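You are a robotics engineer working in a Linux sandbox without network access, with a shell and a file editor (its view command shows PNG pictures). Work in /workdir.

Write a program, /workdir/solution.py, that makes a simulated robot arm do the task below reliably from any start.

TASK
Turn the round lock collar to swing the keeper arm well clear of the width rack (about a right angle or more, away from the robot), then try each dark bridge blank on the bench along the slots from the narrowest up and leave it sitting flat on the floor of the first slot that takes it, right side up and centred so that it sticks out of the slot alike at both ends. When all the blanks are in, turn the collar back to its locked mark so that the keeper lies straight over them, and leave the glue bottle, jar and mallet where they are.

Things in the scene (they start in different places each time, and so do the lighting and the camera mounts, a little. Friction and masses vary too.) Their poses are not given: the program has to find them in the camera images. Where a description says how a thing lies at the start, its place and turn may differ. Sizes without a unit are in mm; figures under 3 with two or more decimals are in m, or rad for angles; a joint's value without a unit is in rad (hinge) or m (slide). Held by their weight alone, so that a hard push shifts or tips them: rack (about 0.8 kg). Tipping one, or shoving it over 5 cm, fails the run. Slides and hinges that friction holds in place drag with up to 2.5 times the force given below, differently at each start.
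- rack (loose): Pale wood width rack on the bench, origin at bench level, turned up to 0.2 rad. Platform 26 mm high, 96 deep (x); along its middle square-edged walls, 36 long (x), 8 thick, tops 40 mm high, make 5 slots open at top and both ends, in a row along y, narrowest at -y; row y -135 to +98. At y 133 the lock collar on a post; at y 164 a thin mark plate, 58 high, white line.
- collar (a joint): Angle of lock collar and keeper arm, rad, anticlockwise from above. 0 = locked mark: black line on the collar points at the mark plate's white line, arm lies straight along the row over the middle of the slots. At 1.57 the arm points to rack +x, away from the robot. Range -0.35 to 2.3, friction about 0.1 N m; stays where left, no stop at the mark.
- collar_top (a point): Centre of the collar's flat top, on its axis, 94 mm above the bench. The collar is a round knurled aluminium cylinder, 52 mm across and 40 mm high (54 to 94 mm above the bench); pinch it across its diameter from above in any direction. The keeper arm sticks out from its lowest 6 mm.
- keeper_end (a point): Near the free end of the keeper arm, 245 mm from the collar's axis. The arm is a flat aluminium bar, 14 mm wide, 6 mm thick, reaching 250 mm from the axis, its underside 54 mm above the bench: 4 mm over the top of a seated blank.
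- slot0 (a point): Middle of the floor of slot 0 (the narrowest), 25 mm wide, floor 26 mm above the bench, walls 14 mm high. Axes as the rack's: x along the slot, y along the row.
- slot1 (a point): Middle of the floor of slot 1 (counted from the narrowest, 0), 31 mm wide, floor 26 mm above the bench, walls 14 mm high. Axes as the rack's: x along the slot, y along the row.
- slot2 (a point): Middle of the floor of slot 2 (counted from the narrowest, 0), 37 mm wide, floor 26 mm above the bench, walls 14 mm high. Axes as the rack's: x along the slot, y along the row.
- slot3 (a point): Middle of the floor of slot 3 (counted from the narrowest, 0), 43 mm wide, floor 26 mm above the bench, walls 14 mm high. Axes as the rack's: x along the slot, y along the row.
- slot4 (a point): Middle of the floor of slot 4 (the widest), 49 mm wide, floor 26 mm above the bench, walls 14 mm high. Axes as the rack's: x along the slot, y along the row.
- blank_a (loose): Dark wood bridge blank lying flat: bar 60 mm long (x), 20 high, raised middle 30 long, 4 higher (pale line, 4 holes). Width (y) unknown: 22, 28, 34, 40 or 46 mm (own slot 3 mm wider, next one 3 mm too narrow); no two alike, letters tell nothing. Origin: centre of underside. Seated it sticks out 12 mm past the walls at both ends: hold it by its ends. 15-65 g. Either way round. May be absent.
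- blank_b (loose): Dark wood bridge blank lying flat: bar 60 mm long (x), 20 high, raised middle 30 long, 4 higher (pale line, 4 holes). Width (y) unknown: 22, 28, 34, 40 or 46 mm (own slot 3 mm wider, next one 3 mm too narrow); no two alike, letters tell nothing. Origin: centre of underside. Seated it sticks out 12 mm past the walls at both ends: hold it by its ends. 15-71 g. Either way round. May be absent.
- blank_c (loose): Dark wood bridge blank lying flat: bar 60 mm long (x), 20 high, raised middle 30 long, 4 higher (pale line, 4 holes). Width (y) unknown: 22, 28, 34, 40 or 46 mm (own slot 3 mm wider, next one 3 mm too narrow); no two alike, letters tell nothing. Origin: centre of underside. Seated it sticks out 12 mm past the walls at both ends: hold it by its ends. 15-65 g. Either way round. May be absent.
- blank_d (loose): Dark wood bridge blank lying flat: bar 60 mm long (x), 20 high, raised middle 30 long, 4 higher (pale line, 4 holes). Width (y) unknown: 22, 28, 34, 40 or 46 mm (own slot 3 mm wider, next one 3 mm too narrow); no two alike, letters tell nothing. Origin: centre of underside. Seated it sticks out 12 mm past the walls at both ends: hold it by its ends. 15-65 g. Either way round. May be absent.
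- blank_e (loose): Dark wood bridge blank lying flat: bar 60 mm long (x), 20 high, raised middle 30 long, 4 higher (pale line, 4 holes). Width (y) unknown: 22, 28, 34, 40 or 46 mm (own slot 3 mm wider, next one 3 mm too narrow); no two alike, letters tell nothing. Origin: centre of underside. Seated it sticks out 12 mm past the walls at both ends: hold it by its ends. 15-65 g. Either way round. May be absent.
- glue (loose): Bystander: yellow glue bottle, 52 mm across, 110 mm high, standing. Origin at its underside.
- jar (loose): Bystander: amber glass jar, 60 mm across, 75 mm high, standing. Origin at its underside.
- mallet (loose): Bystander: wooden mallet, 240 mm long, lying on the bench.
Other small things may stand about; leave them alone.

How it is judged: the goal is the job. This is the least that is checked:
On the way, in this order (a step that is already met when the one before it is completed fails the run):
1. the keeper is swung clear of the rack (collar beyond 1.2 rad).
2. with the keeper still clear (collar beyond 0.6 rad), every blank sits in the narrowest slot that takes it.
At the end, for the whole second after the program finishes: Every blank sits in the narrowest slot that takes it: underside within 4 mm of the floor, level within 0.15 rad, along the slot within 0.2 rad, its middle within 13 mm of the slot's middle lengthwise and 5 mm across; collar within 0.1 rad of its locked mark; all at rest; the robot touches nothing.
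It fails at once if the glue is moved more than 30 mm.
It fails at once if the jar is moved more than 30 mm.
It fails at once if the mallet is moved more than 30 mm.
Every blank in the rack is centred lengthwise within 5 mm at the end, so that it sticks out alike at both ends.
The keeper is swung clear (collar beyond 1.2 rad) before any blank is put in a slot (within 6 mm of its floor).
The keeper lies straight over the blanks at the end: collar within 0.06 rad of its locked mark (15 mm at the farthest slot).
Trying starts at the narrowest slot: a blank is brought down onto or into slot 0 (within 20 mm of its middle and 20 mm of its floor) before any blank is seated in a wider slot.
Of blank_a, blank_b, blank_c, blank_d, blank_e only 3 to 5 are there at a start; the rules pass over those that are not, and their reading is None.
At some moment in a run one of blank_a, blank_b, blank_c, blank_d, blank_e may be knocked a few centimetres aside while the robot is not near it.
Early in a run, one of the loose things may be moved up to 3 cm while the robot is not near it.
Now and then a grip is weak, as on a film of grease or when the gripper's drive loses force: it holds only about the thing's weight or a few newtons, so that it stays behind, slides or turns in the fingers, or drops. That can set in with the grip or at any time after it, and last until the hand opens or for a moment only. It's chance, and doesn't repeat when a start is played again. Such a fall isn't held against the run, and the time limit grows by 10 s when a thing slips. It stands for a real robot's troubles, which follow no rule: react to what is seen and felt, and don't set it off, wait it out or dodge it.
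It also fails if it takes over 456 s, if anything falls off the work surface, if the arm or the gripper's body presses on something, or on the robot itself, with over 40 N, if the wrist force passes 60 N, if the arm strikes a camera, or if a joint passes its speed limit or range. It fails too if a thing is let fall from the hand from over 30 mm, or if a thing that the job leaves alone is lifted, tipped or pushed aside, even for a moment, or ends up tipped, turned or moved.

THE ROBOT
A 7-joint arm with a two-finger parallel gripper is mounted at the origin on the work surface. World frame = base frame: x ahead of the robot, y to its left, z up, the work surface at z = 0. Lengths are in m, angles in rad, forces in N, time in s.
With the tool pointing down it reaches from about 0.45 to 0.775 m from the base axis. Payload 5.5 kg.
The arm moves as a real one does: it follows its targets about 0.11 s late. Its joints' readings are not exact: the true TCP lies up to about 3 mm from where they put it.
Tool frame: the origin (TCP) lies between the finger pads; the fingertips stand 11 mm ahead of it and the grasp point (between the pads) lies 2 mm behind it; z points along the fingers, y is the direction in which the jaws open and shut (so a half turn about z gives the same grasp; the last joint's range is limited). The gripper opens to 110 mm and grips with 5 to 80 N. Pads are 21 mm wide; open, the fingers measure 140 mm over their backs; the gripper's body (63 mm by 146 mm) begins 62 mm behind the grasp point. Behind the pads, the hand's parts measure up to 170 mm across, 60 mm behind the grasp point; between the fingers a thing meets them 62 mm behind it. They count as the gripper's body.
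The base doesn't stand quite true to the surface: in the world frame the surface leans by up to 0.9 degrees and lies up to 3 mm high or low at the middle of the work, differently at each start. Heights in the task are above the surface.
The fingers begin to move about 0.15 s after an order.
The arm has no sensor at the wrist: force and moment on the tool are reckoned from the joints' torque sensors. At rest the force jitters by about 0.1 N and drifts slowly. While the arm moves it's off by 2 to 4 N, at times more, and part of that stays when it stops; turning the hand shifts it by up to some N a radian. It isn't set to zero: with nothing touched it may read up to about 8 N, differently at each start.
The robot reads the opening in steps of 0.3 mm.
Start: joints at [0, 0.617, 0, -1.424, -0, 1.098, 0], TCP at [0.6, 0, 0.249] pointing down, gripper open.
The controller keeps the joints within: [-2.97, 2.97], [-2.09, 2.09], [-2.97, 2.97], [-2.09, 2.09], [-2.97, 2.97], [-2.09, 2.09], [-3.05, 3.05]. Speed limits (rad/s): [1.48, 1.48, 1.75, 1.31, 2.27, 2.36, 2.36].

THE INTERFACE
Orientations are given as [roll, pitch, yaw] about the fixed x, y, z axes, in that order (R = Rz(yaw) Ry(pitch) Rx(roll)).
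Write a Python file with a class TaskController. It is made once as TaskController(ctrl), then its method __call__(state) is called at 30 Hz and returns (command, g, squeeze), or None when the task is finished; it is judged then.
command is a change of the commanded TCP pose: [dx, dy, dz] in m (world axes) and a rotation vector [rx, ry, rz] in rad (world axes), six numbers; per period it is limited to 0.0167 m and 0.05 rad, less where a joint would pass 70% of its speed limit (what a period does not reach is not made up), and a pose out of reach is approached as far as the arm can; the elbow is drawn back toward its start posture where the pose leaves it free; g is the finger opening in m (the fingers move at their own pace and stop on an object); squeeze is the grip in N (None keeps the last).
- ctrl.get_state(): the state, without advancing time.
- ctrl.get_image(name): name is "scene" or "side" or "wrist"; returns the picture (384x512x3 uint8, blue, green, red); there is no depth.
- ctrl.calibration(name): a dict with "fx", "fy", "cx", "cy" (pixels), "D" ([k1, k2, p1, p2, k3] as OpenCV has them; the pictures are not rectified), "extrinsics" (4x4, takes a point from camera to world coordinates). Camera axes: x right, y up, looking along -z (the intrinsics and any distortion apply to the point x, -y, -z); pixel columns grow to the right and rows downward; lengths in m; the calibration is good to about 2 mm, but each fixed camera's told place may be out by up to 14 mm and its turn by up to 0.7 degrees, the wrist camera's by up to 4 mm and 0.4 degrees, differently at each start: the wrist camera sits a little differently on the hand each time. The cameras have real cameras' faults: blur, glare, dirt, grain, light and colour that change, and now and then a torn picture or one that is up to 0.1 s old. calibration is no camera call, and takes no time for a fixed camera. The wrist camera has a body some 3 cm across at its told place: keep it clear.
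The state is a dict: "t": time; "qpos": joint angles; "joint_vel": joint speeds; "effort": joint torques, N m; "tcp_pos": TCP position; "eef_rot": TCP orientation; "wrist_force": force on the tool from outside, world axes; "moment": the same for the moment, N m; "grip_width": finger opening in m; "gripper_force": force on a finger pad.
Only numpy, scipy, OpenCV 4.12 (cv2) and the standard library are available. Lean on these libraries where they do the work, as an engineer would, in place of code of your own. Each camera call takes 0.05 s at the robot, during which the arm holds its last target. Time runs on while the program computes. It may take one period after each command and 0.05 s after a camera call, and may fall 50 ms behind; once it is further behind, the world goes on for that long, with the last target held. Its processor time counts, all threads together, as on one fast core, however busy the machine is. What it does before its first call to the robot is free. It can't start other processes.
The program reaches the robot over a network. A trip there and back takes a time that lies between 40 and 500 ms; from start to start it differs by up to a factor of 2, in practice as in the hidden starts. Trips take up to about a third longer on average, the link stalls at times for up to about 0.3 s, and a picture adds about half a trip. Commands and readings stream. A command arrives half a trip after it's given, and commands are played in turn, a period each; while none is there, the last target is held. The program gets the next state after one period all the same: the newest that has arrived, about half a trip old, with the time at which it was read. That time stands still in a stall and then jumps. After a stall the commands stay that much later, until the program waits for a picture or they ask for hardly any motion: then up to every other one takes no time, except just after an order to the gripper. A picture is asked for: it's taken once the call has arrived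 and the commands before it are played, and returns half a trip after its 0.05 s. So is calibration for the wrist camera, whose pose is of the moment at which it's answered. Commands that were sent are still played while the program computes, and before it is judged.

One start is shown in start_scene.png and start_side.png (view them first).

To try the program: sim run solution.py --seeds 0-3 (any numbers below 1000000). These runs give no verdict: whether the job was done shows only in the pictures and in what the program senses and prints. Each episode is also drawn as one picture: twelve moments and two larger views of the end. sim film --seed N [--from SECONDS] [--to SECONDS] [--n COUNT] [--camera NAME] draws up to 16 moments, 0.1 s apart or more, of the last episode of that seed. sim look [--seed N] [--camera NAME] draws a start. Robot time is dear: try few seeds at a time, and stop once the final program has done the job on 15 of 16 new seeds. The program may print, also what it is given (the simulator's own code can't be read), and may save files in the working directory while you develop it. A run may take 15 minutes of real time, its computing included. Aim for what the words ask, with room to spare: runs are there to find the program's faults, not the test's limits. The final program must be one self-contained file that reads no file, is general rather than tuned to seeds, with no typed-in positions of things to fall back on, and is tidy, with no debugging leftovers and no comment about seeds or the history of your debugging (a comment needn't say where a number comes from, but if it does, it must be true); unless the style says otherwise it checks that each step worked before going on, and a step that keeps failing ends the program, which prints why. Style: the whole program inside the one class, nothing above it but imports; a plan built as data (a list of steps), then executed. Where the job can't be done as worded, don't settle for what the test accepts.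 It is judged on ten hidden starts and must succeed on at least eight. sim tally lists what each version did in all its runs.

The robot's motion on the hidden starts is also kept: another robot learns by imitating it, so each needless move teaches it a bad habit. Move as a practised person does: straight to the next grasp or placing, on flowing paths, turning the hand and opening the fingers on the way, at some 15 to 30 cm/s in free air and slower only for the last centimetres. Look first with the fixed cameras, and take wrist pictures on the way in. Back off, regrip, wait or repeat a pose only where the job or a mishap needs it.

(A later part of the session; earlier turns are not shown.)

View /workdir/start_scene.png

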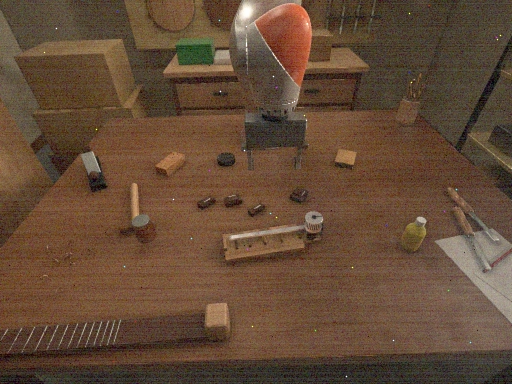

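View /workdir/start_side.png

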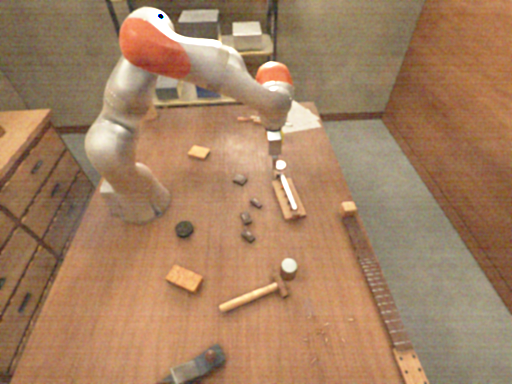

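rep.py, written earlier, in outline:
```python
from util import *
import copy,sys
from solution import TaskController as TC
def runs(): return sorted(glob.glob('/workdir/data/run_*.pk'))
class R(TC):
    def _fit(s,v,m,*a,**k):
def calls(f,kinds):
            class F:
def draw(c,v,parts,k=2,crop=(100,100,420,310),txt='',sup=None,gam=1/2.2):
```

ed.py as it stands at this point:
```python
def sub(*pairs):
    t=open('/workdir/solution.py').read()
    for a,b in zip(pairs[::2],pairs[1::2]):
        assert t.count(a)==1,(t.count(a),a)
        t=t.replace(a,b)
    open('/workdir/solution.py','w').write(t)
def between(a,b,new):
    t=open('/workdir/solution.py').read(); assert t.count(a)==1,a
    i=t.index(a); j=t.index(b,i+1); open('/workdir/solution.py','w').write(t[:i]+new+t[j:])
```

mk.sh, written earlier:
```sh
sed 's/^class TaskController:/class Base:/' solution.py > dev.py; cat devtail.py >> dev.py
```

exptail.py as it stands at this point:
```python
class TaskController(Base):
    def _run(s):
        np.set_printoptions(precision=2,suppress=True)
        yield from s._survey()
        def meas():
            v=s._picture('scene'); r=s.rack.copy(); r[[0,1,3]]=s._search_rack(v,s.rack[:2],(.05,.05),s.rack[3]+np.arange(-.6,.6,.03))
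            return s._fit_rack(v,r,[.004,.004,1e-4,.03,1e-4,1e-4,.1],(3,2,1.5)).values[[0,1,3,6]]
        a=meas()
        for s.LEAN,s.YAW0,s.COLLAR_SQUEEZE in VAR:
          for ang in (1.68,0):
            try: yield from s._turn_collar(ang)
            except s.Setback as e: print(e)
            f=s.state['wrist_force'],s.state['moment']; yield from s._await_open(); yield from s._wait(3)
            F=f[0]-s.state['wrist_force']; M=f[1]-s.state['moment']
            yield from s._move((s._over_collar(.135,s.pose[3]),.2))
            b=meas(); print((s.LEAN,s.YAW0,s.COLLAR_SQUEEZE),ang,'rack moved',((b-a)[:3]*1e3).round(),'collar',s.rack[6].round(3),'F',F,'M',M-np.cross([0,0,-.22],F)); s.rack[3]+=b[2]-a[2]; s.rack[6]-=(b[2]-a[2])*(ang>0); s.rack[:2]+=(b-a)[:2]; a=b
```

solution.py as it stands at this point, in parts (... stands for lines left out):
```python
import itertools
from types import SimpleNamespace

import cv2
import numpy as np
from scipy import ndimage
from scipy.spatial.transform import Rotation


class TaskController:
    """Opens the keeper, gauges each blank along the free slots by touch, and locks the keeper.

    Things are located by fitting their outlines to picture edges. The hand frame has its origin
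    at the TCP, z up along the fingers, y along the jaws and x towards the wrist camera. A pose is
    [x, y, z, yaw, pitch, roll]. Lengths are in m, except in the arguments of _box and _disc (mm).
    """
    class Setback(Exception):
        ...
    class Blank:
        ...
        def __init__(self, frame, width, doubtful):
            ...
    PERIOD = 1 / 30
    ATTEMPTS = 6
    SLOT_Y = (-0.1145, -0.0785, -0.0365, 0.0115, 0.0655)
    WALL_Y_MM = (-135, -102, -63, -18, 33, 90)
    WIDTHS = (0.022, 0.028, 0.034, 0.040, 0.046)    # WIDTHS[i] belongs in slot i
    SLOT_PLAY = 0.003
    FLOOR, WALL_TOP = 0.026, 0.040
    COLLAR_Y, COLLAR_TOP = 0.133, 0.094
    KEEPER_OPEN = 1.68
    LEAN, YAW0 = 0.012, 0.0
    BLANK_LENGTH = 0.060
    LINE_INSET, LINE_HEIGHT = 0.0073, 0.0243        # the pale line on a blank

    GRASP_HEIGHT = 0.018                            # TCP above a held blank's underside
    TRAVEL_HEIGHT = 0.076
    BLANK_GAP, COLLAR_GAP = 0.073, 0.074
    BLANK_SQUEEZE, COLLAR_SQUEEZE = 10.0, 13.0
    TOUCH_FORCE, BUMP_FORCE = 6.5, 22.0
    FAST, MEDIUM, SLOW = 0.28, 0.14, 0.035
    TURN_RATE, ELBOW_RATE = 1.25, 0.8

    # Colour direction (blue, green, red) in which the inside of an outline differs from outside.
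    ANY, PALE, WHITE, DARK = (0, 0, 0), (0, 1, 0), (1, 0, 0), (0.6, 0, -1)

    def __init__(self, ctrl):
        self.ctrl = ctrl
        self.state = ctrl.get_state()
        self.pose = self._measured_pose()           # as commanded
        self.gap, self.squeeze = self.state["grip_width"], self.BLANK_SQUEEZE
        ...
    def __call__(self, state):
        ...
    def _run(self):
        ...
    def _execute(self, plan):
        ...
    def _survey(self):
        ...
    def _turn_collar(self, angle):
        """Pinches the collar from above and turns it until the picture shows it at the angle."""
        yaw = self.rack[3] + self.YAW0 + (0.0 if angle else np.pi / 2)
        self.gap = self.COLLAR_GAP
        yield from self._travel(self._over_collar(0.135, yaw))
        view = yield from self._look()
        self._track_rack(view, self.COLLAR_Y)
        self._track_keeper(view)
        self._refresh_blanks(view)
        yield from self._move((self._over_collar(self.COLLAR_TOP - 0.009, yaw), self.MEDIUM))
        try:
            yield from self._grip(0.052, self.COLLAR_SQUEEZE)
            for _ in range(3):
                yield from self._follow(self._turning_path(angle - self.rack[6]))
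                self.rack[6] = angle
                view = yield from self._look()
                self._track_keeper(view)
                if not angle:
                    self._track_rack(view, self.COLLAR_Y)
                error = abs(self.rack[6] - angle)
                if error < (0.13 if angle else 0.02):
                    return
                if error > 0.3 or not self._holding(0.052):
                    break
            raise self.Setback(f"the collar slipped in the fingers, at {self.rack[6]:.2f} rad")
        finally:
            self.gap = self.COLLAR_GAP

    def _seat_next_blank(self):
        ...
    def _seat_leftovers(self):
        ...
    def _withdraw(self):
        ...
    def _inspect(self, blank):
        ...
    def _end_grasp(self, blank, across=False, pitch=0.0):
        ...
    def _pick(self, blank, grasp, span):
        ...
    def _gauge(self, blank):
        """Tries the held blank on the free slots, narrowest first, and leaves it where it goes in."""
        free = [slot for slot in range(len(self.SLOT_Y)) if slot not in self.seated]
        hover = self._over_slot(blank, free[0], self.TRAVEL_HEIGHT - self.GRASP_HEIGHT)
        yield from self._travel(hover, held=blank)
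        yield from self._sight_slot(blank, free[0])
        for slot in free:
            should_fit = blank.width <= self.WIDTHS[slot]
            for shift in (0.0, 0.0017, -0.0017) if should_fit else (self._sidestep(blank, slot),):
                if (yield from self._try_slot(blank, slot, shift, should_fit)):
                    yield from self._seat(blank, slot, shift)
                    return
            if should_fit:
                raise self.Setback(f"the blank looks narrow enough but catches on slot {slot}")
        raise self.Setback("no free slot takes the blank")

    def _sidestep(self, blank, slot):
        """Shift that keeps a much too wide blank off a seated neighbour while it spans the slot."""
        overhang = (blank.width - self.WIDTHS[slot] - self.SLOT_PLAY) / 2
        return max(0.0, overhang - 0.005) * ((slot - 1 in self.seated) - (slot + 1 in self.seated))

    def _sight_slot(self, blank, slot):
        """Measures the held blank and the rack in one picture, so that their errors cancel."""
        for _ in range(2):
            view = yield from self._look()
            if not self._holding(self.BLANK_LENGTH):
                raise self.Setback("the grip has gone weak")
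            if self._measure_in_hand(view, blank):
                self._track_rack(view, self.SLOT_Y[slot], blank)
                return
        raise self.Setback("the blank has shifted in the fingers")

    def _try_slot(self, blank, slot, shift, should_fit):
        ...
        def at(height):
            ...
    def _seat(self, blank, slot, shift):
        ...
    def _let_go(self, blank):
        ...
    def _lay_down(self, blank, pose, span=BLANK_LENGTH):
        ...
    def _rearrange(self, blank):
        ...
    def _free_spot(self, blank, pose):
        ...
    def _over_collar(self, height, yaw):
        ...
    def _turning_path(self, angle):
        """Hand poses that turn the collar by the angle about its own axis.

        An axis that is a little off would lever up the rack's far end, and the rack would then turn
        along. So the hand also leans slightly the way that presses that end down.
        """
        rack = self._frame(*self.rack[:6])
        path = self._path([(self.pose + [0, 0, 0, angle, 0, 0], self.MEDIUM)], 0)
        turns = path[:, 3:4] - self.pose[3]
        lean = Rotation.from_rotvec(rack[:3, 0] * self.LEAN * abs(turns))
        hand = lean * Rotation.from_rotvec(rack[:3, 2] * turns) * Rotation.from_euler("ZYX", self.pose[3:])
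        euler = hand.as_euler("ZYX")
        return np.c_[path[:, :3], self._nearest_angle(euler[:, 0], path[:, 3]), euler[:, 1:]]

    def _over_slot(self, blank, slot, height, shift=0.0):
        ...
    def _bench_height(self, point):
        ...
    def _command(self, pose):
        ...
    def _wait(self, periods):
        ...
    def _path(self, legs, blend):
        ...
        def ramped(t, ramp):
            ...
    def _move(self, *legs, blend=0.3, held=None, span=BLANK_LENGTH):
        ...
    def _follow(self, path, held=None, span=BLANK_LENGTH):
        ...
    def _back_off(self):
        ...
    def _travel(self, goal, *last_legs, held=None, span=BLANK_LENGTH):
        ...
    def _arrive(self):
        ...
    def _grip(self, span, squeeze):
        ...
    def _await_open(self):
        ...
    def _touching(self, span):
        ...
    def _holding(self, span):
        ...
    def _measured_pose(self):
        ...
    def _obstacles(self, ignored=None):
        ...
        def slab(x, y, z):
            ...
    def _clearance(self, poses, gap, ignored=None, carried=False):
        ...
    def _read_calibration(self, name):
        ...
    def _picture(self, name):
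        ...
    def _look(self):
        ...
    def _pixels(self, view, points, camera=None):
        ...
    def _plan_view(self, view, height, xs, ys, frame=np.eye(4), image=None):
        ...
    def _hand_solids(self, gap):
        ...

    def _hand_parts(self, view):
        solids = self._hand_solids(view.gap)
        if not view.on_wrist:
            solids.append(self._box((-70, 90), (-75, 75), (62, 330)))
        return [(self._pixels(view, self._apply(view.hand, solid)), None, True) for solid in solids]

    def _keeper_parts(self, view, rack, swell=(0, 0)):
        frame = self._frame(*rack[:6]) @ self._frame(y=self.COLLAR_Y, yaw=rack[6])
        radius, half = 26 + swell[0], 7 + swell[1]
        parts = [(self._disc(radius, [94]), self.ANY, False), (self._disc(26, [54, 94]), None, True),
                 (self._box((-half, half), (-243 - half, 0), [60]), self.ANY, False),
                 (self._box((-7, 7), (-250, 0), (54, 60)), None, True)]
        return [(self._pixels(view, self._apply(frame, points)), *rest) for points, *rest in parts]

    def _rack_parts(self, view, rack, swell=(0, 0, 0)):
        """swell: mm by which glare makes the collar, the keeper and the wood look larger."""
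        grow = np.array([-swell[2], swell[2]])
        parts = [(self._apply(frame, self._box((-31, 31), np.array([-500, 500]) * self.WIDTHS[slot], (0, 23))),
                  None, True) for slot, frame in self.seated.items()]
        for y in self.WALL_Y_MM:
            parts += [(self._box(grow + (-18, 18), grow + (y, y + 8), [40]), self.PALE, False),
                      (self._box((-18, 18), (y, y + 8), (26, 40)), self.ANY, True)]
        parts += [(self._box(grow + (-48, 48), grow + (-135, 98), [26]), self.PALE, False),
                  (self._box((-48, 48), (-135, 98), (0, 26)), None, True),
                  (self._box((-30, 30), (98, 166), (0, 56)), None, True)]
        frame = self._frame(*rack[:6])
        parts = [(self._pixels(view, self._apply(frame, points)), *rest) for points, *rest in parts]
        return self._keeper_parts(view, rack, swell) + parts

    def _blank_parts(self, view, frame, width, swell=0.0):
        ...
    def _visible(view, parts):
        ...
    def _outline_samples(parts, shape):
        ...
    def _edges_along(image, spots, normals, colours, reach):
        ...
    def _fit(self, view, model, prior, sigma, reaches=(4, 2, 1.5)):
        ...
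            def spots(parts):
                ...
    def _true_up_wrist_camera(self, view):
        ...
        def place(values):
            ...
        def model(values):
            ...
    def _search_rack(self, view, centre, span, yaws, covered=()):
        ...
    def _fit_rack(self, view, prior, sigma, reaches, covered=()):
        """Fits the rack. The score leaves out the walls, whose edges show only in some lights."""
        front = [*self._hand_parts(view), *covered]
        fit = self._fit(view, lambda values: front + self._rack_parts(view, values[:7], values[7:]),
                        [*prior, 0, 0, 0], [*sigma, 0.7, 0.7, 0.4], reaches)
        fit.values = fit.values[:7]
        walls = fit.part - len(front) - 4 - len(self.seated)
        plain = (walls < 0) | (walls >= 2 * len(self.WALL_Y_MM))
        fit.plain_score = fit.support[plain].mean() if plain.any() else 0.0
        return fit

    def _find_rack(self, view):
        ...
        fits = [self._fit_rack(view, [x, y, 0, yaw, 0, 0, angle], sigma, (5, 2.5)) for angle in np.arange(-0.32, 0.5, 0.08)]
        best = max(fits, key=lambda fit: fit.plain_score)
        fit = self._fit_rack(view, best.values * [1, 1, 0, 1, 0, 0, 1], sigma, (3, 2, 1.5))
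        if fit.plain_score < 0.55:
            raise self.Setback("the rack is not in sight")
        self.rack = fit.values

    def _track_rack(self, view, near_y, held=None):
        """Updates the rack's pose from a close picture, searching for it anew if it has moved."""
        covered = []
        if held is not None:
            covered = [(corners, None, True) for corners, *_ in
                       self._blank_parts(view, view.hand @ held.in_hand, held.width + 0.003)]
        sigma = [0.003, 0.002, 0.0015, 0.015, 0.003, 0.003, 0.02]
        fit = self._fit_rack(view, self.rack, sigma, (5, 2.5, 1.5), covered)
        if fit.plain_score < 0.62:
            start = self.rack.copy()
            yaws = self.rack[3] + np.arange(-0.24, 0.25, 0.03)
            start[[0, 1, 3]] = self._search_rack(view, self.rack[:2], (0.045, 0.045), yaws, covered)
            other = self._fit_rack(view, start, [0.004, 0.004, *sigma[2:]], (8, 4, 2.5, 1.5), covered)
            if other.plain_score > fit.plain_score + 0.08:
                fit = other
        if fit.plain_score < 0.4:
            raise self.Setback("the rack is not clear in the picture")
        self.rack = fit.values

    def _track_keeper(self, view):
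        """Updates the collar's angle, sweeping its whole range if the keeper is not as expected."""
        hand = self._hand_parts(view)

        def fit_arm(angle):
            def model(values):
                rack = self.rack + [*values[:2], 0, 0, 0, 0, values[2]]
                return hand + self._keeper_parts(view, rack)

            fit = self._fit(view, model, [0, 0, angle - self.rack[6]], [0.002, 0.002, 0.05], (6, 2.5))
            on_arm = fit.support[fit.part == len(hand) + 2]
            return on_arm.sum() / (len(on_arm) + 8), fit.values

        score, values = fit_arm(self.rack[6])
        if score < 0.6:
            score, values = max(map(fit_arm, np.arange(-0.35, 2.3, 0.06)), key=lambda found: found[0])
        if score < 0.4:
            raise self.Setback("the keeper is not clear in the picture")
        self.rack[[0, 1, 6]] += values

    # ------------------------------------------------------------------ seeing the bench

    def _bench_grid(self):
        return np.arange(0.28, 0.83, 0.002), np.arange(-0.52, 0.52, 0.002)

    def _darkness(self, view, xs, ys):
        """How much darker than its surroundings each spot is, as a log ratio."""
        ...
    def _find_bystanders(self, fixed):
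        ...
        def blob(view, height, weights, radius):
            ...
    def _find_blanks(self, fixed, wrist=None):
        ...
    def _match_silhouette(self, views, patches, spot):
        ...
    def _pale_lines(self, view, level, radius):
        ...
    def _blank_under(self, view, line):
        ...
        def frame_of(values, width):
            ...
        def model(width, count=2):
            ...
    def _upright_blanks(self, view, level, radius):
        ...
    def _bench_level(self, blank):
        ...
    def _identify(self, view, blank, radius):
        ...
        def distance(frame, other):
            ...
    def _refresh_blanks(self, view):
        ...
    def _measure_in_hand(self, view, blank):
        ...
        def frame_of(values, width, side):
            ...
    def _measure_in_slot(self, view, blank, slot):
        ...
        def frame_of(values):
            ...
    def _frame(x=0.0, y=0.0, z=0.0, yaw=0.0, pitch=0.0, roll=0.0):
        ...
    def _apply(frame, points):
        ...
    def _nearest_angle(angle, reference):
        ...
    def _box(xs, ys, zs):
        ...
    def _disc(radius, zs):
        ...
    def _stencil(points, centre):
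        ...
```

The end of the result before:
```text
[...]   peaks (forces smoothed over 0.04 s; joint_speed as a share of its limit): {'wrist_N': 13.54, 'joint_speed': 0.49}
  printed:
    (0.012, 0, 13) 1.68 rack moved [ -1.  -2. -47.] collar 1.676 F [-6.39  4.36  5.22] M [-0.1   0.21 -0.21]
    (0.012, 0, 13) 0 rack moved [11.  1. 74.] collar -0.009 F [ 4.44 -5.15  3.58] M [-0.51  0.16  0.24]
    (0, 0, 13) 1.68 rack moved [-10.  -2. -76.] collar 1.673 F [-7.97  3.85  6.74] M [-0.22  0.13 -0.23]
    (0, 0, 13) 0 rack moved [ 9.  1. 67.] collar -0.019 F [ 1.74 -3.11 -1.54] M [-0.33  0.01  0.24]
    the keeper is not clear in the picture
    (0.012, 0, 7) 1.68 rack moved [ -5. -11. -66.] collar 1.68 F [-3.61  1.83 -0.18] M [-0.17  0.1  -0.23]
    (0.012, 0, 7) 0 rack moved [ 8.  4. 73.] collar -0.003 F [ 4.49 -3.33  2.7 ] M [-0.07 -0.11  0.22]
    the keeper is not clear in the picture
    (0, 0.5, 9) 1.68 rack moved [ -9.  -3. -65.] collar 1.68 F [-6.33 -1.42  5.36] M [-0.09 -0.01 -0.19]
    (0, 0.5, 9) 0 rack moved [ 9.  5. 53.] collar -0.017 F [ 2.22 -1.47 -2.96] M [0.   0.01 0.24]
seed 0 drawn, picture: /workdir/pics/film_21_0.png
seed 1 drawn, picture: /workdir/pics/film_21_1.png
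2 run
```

```bash
cd /workdir; python3 - <<'E'
from rep import *
ims=[]
for f in runs():
  for n,(c,v,w,a,t) in enumerate(calls(f,('keeper',))):
    c._track_keeper(v); K=c._frame(*c.rack[:6])@c._frame(y=.133,yaw=c.rack[6])
    P=c._keeper_parts(v,c.rack); ex=[(c._pixels(v,c._apply(K,p)),c.ANY,False) for p in (c._disc(6,[94]),c._box((-1,1),(6,26),[94]))]
    ims.append(draw(c,v,c._hand_parts(v)+ex+P,k=5,crop=(215,160,385,310),gam=1/1.8))
sheet(ims,2)
E
```

View /workdir/m.png

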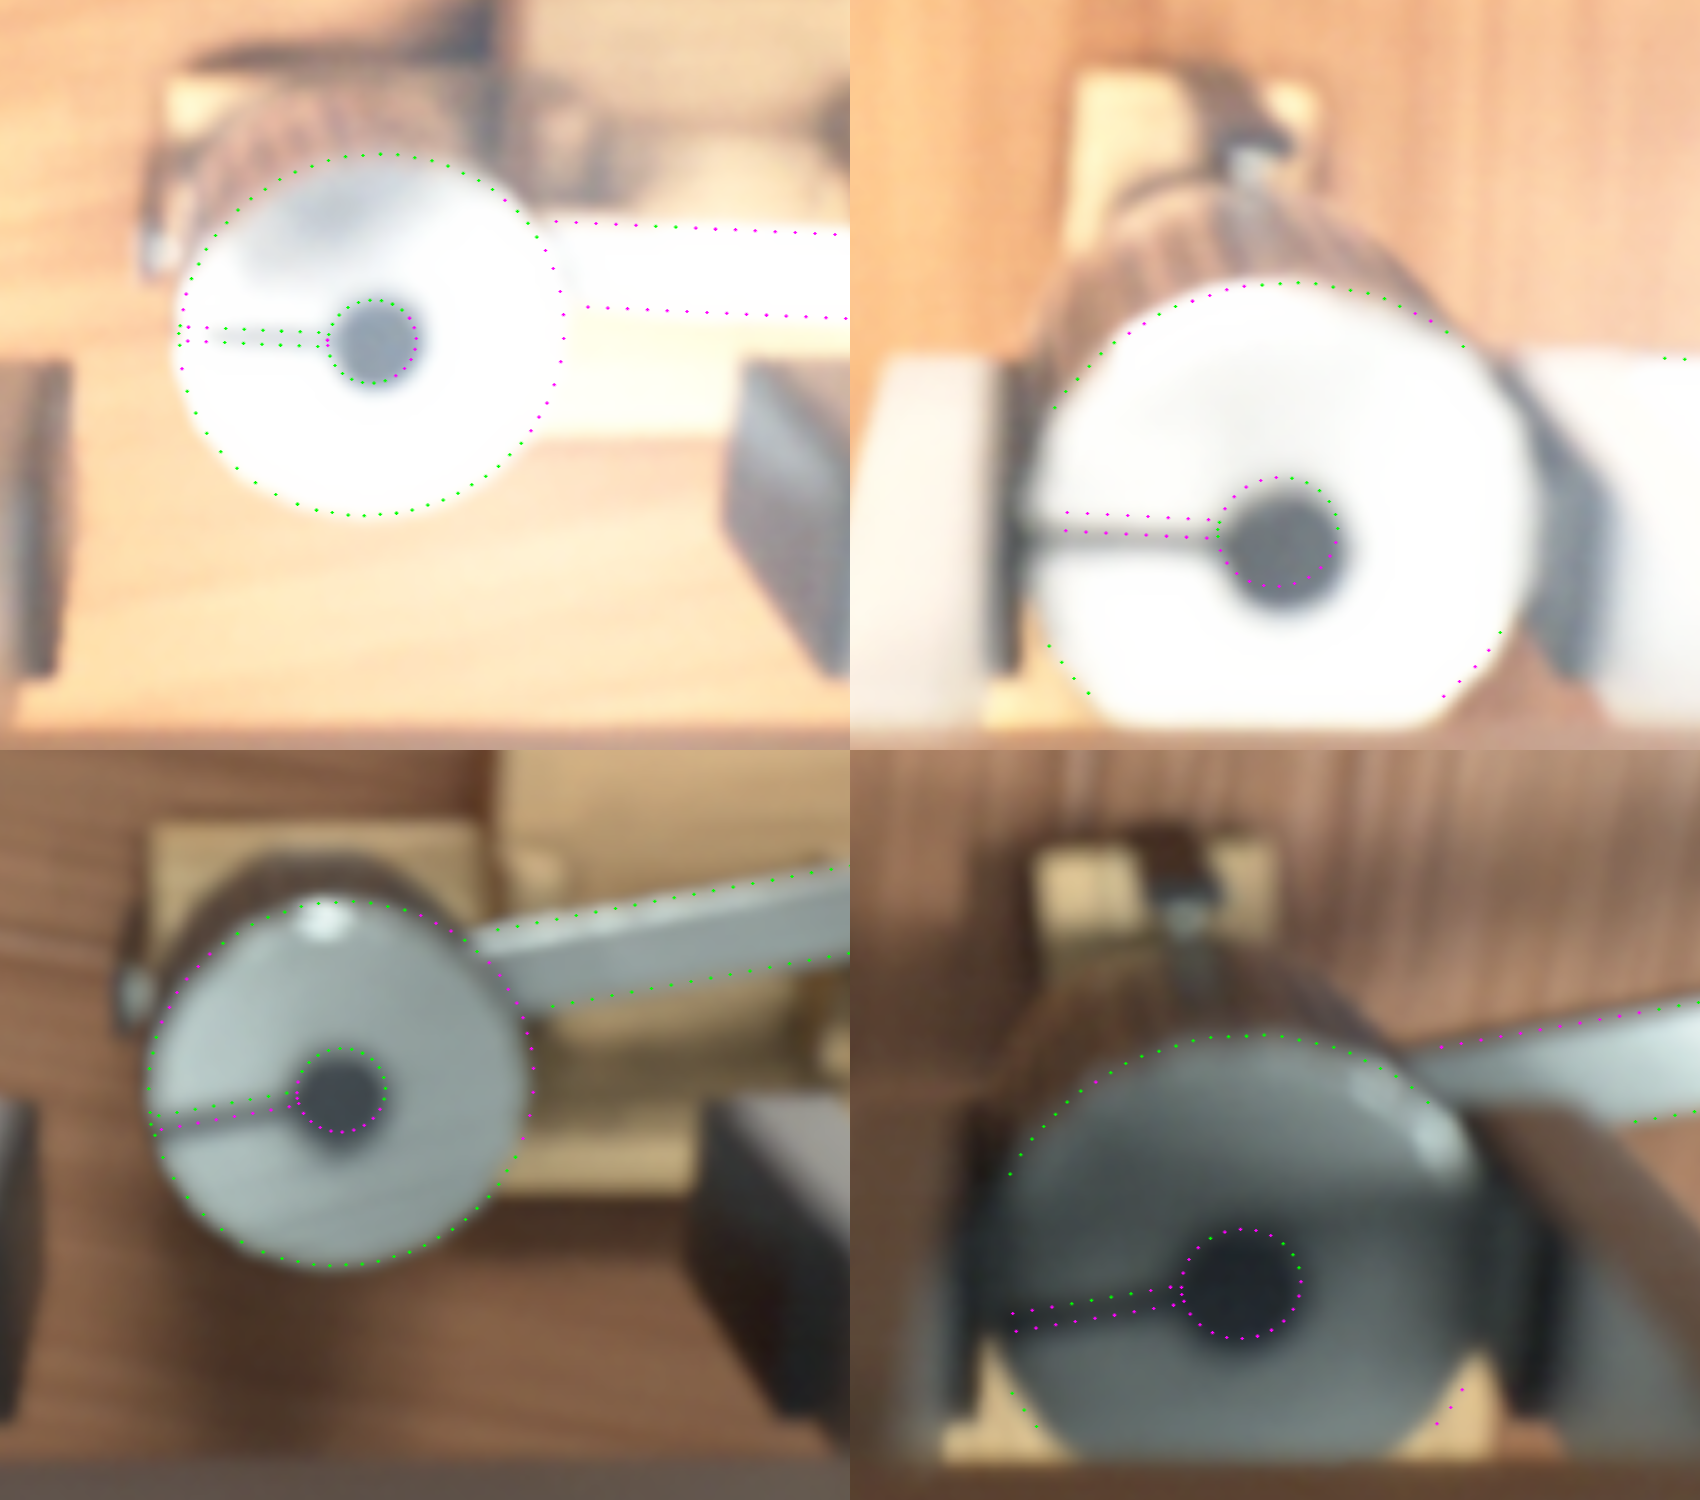

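```bash
cd /workdir; python3 - <<'E'
from ed import *
between('    def _keeper_parts','    def _rack_parts','''    def _keeper_parts(self, view, rack, swell=(0, 0, 0), rim=True):
        """The collar's dark hub, its black line and its rim, then the arm."""
        frame = self._frame(*rack[:6]) @ self._frame(y=self.COLLAR_Y, yaw=rack[6])
        mark, half = 1.6 + swell[2], 7 + swell[1]
        parts = [(self._disc(5 + mark, [94.3]), self.BLACK, False),
                 (self._box((-mark, mark), (9, 23), [94.3])[[0, 1]], self.BLACK, False),
                 (self._disc(25.5 + swell[0], [93.5]), self.ANY if rim else None, False),
                 (self._disc(26, [54, 94]), None, True),
                 (self._box((-half, half), (-243 - half, 0), [60]), self.ANY, False),
                 (self._box((-7, 7), (-250, 0), (54, 60)), None, True)]
        return [(self._pixels(view, self._apply(frame, points)), *rest) for points, *rest in parts]

'''.replace('[[0, 1]]',''))
between('        def fit_arm(angle):','    # ------------------------------------------------------------------ seeing the bench','''        def fit_at(angle):
            def model(values):
                rack = self.rack + [*values[:2], 0, 0, 0, 0, values[2]]
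                return hand + self._keeper_parts(view, rack, (0, *values[3:]), rim=False)

            fit = self._fit(view, model, [0, 0, angle - self.rack[6], 0, 0], [0.002, 0.002, 0.05, 0.7, 0.4], (6, 3, 2))
            line, arm = [fit.support[fit.part == len(hand) + number] for number in (1, 4)]
            return line.sum() / (len(line) + 2) + arm.sum() / (len(arm) + 15), fit.values[:3]

        score, values = fit_at(self.rack[6])
        if score < 0.8:
            best = max(map(fit_at, np.arange(-0.35, 2.3, 0.1)), key=lambda found: found[0])
            if best[0] > score + 0.1:
                score, values = best
        if score < 0.45:
            raise self.Setback("the keeper is not clear in the picture")
        self.rack[[0, 1, 6]] += values

''')
sub('ANY, PALE, WHITE, DARK = (0, 0, 0), (0, 1, 0), (1, 0, 0), (0.6, 0, -1)','ANY, PALE, WHITE, DARK, BLACK = (0, 0, 0), (0, 1, 0), (1, 0, 0), (0.6, 0, -1), (-1, -1, -1)',
'''    def _rack_parts(self, view, rack, swell=(0, 0, 0)):
        """swell: mm by which glare makes the collar, the keeper and the wood look larger."""
        grow = np.array([-swell[2], swell[2]])''','''    def _rack_parts(self, view, rack, swell=(0, 0, 0, 0)):
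        """swell: mm by which collar, arm, black marks and wood look larger, through glare and blur."""
        grow = np.array([-swell[3], swell[3]])''',
'[*prior, 0, 0, 0], [*sigma, 0.7, 0.7, 0.4]','[*prior, 0, 0, 0, 0], [*sigma, 0.7, 0.7, 0.4, 0.4]',
'fit.part - len(front) - 4 -','fit.part - len(front) - 6 -',
'def _track_rack(self, view, near_y, held=None)','def _track_rack(self, view, held=None)',
'self._track_rack(view, self.SLOT_Y[slot], blank)','self._track_rack(view, blank)',
'''        self._track_rack(view, self.COLLAR_Y)
        self._track_keeper''','''        self._track_rack(view)
        self._track_keeper''',
'    self._track_rack(view, self.COLLAR_Y)','    self._track_rack(view)',
'yield from self._sight_slot(blank, free[0])','yield from self._sight_slot(blank)','def _sight_slot(self, blank, slot)','def _sight_slot(self, blank)',
'self._over_collar(self.COLLAR_TOP - 0.009, yaw)','self._over_collar(self.COLLAR_TOP - 0.009, yaw) + self.OFF * np.array([np.cos(yaw), np.sin(yaw), 0, 0, 0, 0])',
'LEAN, YAW0 = 0.012, 0.0','LEAN, YAW0, OFF = 0.012, 0.0, 0.0')
E
sed -i 's/s.LEAN,s.YAW0,s.COLLAR_SQUEEZE/s.LEAN,s.OFF,s.COLLAR_SQUEEZE/g' exptail.py
(sed 's/^class TaskController:/class Base:/' solution.py; echo "VAR=[(.006,0,10),(.006,-.001,10),(.006,-.002,10)]"; cat exptail.py) > exp.py; sim run exp.py --seeds 1-2
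```

```text
seed 1: ran (47.7 s, 2.52 s of it while the program computed)
  peaks (forces smoothed over 0.04 s; joint_speed as a share of its limit): {'wrist_N': 14.74, 'joint_speed': 0.48}
  printed:
    (0.006, 0, 10) 1.68 rack moved [ -5.  -2. -74.] collar 1.664 F [-6.93  3.8   5.92] M [-0.06  0.13 -0.19]
    (0.006, 0, 10) 0 rack moved [11.  3. 70.] collar -0.007 F [ 3.74 -3.97  2.02] M [-0.38  0.12  0.15]
    (0.006, -0.001, 10) 1.68 rack moved [-10.  -2. -71.] collar 1.654 F [-5.26 -0.92  4.28] M [-0.03  0.31 -0.17]
    (0.006, -0.001, 10) 0 rack moved [11.  1. 70.] collar 0.002 F [ 3.78 -2.86  0.64] M [-0.34  0.13  0.22]
    (0.006, -0.002, 10) 1.68 rack moved [ -9.  -0. -60.] collar 1.65 F [-0.99 -0.33  1.01] M [-0.2   0.38 -0.24]
    (0.006, -0.002, 10) 0 rack moved [10.  3. 70.] collar -0.006 F [ 0.35  2.76 -2.58] M [-0.52 -0.09  0.23]
seed 2: ran (49.16 s, 2.14 s of it while the program computed)
  peaks (forces smoothed over 0.04 s; joint_speed as a share of its limit): {'wrist_N': 6.68, 'joint_speed': 0.49}
  printed:
    (0.006, 0, 10) 1.68 rack moved [-1.  1. 10.] collar 1.679 F [ 1.33 -3.49  3.34] M [ 0.07  0.02 -0.12]
    (0.006, 0, 10) 0 rack moved [ 2. -1.  1.] collar 0.007 F [ 1.52 -3.73  0.79] M [-0.36  0.16  0.09]
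    (0.006, -0.001, 10) 1.68 rack moved [ 0.  1. 16.] collar 1.677 F [0.48 0.23 2.47] M [-0.01  0.41 -0.11]
    (0.006, -0.001, 10) 0 rack moved [ 1. -1. 10.] collar 0.01 F [ 0.28  1.32 -1.15] M [-0.46 -0.    0.1 ]
    (0.006, -0.002, 10) 1.68 rack moved [ 3.  2. 43.] collar 1.672 F [0.88 0.82 2.07] M [-0.06  0.41 -0.12]
    (0.006, -0.002, 10) 0 rack moved [ 2. -2. -5.] collar 0.0 F [ 1.35  2.85 -1.96] M [-0.56  0.16  0.09]
seed 1 drawn, picture: /workdir/pics/film_23_1.png
seed 2 drawn, picture: /workdir/pics/film_23_2.png
2 run
```

```bash
cd /workdir; python3 - <<'E'
from ed import *
sub(' + self.OFF * np.array([np.cos(yaw), np.sin(yaw), 0, 0, 0, 0])','','    LEAN, YAW0, OFF = 0.012, 0.0, 0.0\n','','self.LEAN *','0.008 *','self.YAW0 + ','','10.0, 13.0','10.0, 11.0')
E
mkdir -p old; mv data/run_* old; sh mk.sh; sim run dev.py --seeds 0-2
```

```text
seed 0: ran (58.93 s, 1.09 s of it while the program computed)
  peaks (forces smoothed over 0.04 s; joint_speed as a share of its limit): {'wrist_N': 12.14, 'joint_speed': 0.53}
  printed:
      4.0   rack d [ 0.3  0.3  0.8 -0.6 -3.3  7.8  0.5] abs [ 2.4 -0.  13.9] 0.73
      4.0   keeper -0.056 [ 0.1 -0.5]
      7.6   keeper 1.677 [-0.6  0.2]
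     10.3 identify True [0.4932 0.2054 0.006 ] 0.022 -> 0.022
     14.1   in hand False 0.022 [ -0.   0. -18.] [ -0.   0. -18.]
     14.7   in hand True 0.022 [ -0.   0. -18.] [ -0.1   0.4 -18.5]
     14.7   rack d [ 0.8 -0.7  1.1 -1.7 -0.   0.3  0. ] abs [ 3.5 -0.1 14.1] 0.84
     15.6   try 0 0.0 True True [1.7]
     16.7   in slot 0 [-0.7  0. ] fz 1.7
     18.6 identify True [ 0.5625 -0.1313  0.0027] 0.028 -> 0.028
     21.5   in hand False 0.028 [  0.   0. -18.] [  0.   0. -18.]
     22.1   in hand False 0.028 [  0.   0. -18.] [  0.   0. -18.]
    24.3 s, seat blank 2: the blank has shifted in the fingers
     25.7 identify True [ 0.5423 -0.1311  0.0027] 0.028 -> 0.028
     29.0   in hand False 0.028 [  0.   0. -18.] [  0.   0. -18.]
     29.6   in hand False 0.028 [  0.   0. -18.] [  0.   0. -18.]
    31.8 s, seat blank 2: the blank has shifted in the fingers
     33.0 identify True [ 0.5422 -0.1309  0.0027] 0.028 -> 0.028
    35.0 s, seat blank 2: the grip has gone weak
     37.0 identify True [ 0.5425 -0.1314  0.0027] 0.028 -> 0.028
     40.7   in hand False 0.028 [ -0.   0. -18.] [ -0.   0. -18.]
     41.3   in hand False 0.028 [ -0.   0. -18.] [ -0.   0. -18.]
    43.4 s, seat blank 2: the blank has shifted in the fingers
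     44.6 identify True [ 0.5425 -0.1311  0.0027] 0.028 -> 0.028
     47.7   in hand False 0.028 [  0.   0. -18.] [  0.   0. -18.]
     48.3   in hand False 0.028 [  0.   0. -18.] [  0.   0. -18.]
    50.4 s, seat blank 2: the blank has shifted in the fingers
     51.6 identify True [ 0.5425 -0.1309  0.0027] 0.028 -> 0.028
     54.6   in hand False 0.028 [  0.  -0. -18.] [  0.  -0. -18.]
     55.3   in hand False 0.028 [  0.  -0. -18.] [  0.  -0. -18.]
    57.4 s, seat blank 2: the blank has shifted in the fingers
    giving up: 'seat blank 2' failed 6 times
    saved data/run_1799222275.62.pk
seed 1: ran (140.6 s, 2.2 s of it while the program computed)
  peaks (forces smoothed over 0.04 s; joint_speed as a share of its limit): {'wrist_N': 17.62, 'joint_speed': 0.53}
  printed:
      4.7   rack d [ 0.1  1.7  0.5  0.1 -5.1 10.7 -2.2] abs [0.4 2.9 8.2] 0.76
      4.7   keeper 0.187 [-0.3  0.1]
      8.2   keeper 1.668 [-0.7  0.7]
     10.9 identify True [ 0.4921 -0.0035  0.0006] 0.022 -> 0.022
     14.4   in hand True 0.022 [  0.  -0. -18.] [ -0.1  -0.1 -17.9]
     14.4   rack d [ 0.4 -1.8 -0.6 -0.5  1.8  2.5  0. ] abs [-0.1  4.8 10.6] 0.84
     15.5   try 0 0.0 True True [2.3]
     16.7   in slot 0 [-0.5 -0.1] fz 1.9
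     19.1 identify True [ 0.5202 -0.3362 -0.0031] 0.034 -> 0.034
     22.8   in hand True 0.046 [ -0.   0. -18.] [ -6.2  -0.2 -15.3]
     22.8   rack d [-0.1 -0.2 -0.7 -1.6  3.1 -4.5  0. ] abs [-0.9  7.8  6.1] 0.85
     23.8   try 1 0.0025 False False [6.6]
     25.0   try 2 0.0 False False [6.9]
     27.9   try 3 0.0 False False [6.4, 6.5]
     29.4   try 4 0.0 True True [0.0]
     30.7   in slot 4 None fz -0.0
     31.4   in slot 4 [-0.1  1.1] fz -0.2
     34.0 identify True [ 0.5457 -0.1612 -0.0011] 0.034 -> 0.034
     38.4   in hand False 0.034 [ -0.   0. -18.] [ -0.   0. -18.]
     39.3   in hand False 0.034 [ -0.   0. -18.] [ -0.   0. -18.]
    42.3 s, seat blank 3: the blank has shifted in the fingers
     43.6 identify True [ 0.5455 -0.1607 -0.0011] 0.034 -> 0.034
     47.9   in hand False 0.034 [ -0.   0. -18.] [ -0.   0. -18.]
     48.7   in hand False 0.034 [ -0.   0. -18.] [ -0.   0. -18.]
    51.5 s, seat blank 3: the blank has shifted in the fingers
     52.8 identify True [ 0.5457 -0.1603 -0.0011] 0.034 -> 0.034
     57.2   in hand False 0.034 [  0.   0. -18.] [  0.   0. -18.]
     57.9   in hand False 0.034 [  0.   0. -18.] [  0.   0. -18.]
    60.9 s, seat blank 3: the blank has shifted in the fingers
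     62.2 identify True [ 0.5458 -0.1598 -0.0011] 0.034 -> 0.034
     66.6   in hand False 0.034 [  0.   0. -18.] [  0.   0. -18.]
     67.4   in hand False 0.034 [  0.   0. -18.] [  0.   0. -18.]
    70.3 s, seat blank 3: the blank has shifted in the fingers
     71.5 identify True [ 0.5431 -0.1592 -0.0011] 0.034 -> 0.04
     76.0   in hand True 0.034 [ -0.   0. -18.] [  3.1   0.1 -16.3]
     76.0   rack d [ -6.  -11.6   0.2 -33.1   1.9  -0.1   0. ] abs [-0.7  9.7  6. ] 0.84
     77.0   try 1 0.0 False False [15.9]
     78.5   try 2 0.0 True True [0.0]
     79.8   in slot 2 [-0.7 -0.1] fz -1.6
     81.9 identify True [0.461  0.1096 0.0014] 0.04 -> 0.046
     85.9   in hand True 0.046 [ -0.   0. -18.] [  0.1   0.  -18.5]
     85.9   rack d [ 0.1 -0.8  0.3  0.2  1.3 -2.2  0. ] abs [-0.3 11.   3.8] 0.83
     86.8   try 1 0.0 False False [9.3]
     88.9   try 3 0.0 False False [16.4]
    92.1 s, seat blank 4: no free slot takes the blank
     93.3 identify True [0.4606 0.109  0.0018] 0.046 -> 0.046
     97.3   in hand True 0.046 [  0.  -0. -18.] [  0.2   0.1 -18.8]
     97.3   rack d [-0.1  0.1 -0.1  0.2  1.4 -1.6  0. ] abs [-0.4 12.5  2.2] 0.83
     98.2   try 1 0.0 False False [9.6]
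    100.3   try 3 0.0 False False [13.4]
    103.4 s, seat blank 4: no free slot takes the blank
    104.7 identify False [0.4604 0.109  0.004 ] 0.046 -> 0.046
    105.4 identify True [0.4604 0.1086 0.0018] 0.046 -> 0.046
    109.4   in hand True 0.046 [  0.   0. -18.] [  0.2   0.1 -18.8]
    109.4   rack d [-0.1 -0.3  0.6  0.5  1.  -1.1  0. ] abs [ 0.2 13.5  1.1] 0.83
    111.1   try 1 0.0 False False [3.6, 16.0]
    113.2   try 3 0.0 False False [13.7]
    116.3 s, seat blank 4: no free slot takes the blank
    117.6 identify False [0.4602 0.1085 0.0062] 0.046 -> 0.046
    118.3 identify True [0.4598 0.1081 0.0025] 0.046 -> 0.046
    122.5   in hand True 0.046 [  0.   0. -18.] [  0.1   0.2 -19.2]
    122.5   rack d [-0.   0.3 -0.5 -0.3  1.1 -1.1  0. ] abs [-0.3 14.5  0. ] 0.82
    123.4   try 1 0.0 False False [9.8]
    125.5   try 3 0.0 False False [15.2]
    128.6 s, seat blank 4: no free slot takes the blank
    130.0 identify False [0.4597 0.1079 0.0038] 0.046 -> 0.046
    130.7 identify False [0.4597 0.1079 0.0038] 0.046 -> 0.046
    133.1 s, seat blank 4: the blank is not where it was seen
    135.7 identify False [0.504  0.37   0.0009] 0.028 -> 0.028
    136.4 identify False [0.504  0.37   0.0009] 0.028 -> 0.028
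    138.8 s, seat blank 4: the blank is not where it was seen
    giving up: 'seat blank 4' failed 6 times
    saved data/run_1799222357.65.pk
seed 2: ran (60.83 s, 4.14 s of it while the program computed)
  peaks (forces smoothed over 0.04 s; joint_speed as a share of its limit): {'wrist_N': 18.05, 'joint_speed': 0.55}
  printed:
      5.0   rack d [-1.2  0.5 -0.7  1.8 -1.9  2.5 -0.8] abs [ 1.9 -2.6  7.8] 0.75
      5.0   keeper 0.027 [-0.3 -0.2]
      8.8   keeper 1.679 [ 0.6 -0.6]
     11.7 identify False [0.4979 0.1769 0.0027] 0.022 -> 0.022
     12.5 identify False [0.4979 0.1769 0.0027] 0.022 -> 0.022
    15.2 s, seat blank 1: the blank is not where it was seen
     17.6 identify True [0.4264 0.2356 0.0021] 0.022 -> 0.028
     21.6   in hand True 0.028 [  0.   0. -18.] [  0.    0.1 -17.3]
     21.6   rack d [ 1.2  0.8 -0.9 -1.9  0.8 -2.   0. ] abs [ 0.9 -1.8  5.8] 0.78
     22.5   try 0 0.0 False False [16.1]
     24.0   try 1 0.0 True True [3.2]
     25.4   in slot 1 None fz 2.7
     26.2   in slot 1 [ 0.1 -0.3] fz 3.1
     28.4 identify False [ 0.562 -0.11  -0.   ] 0.028 -> 0.028
     29.2 identify False [ 0.562 -0.11  -0.   ] 0.028 -> 0.028
    31.8 s, seat blank 2: the blank is not where it was seen
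     33.7 identify False [ 0.564  -0.112  -0.0004] 0.034 -> 0.034
     34.5 identify False [ 0.564  -0.112  -0.0004] 0.034 -> 0.034
    37.3 s, seat blank 2: the blank is not where it was seen
     39.3 identify False [ 0.564  -0.112  -0.0004] 0.034 -> 0.034
     40.0 identify False [ 0.564  -0.112  -0.0004] 0.034 -> 0.034
    42.7 s, seat blank 2: the blank is not where it was seen
     44.7 identify False [ 0.564  -0.112  -0.0004] 0.034 -> 0.034
     45.5 identify False [ 0.564  -0.112  -0.0004] 0.034 -> 0.034
    48.1 s, seat blank 2: the blank is not where it was seen
     50.1 identify False [ 0.564  -0.112  -0.0004] 0.034 -> 0.034
     50.9 identify False [ 0.564  -0.112  -0.0004] 0.034 -> 0.034
    53.5 s, seat blank 2: the blank is not where it was seen
     55.4 identify False [ 0.564  -0.112  -0.0004] 0.034 -> 0.034
     56.2 identify False [ 0.564  -0.112  -0.0004] 0.034 -> 0.034
    58.9 s, seat blank 2: the blank is not where it was seen
    giving up: 'seat blank 2' failed 6 times
    saved data/run_1799222275.37.pk
seed 0 drawn, picture: /workdir/pics/film_26_0.png
seed 1 drawn, picture: /workdir/pics/film_26_1.png
seed 2 drawn, picture: /workdir/pics/film_26_2.png
3 run
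```

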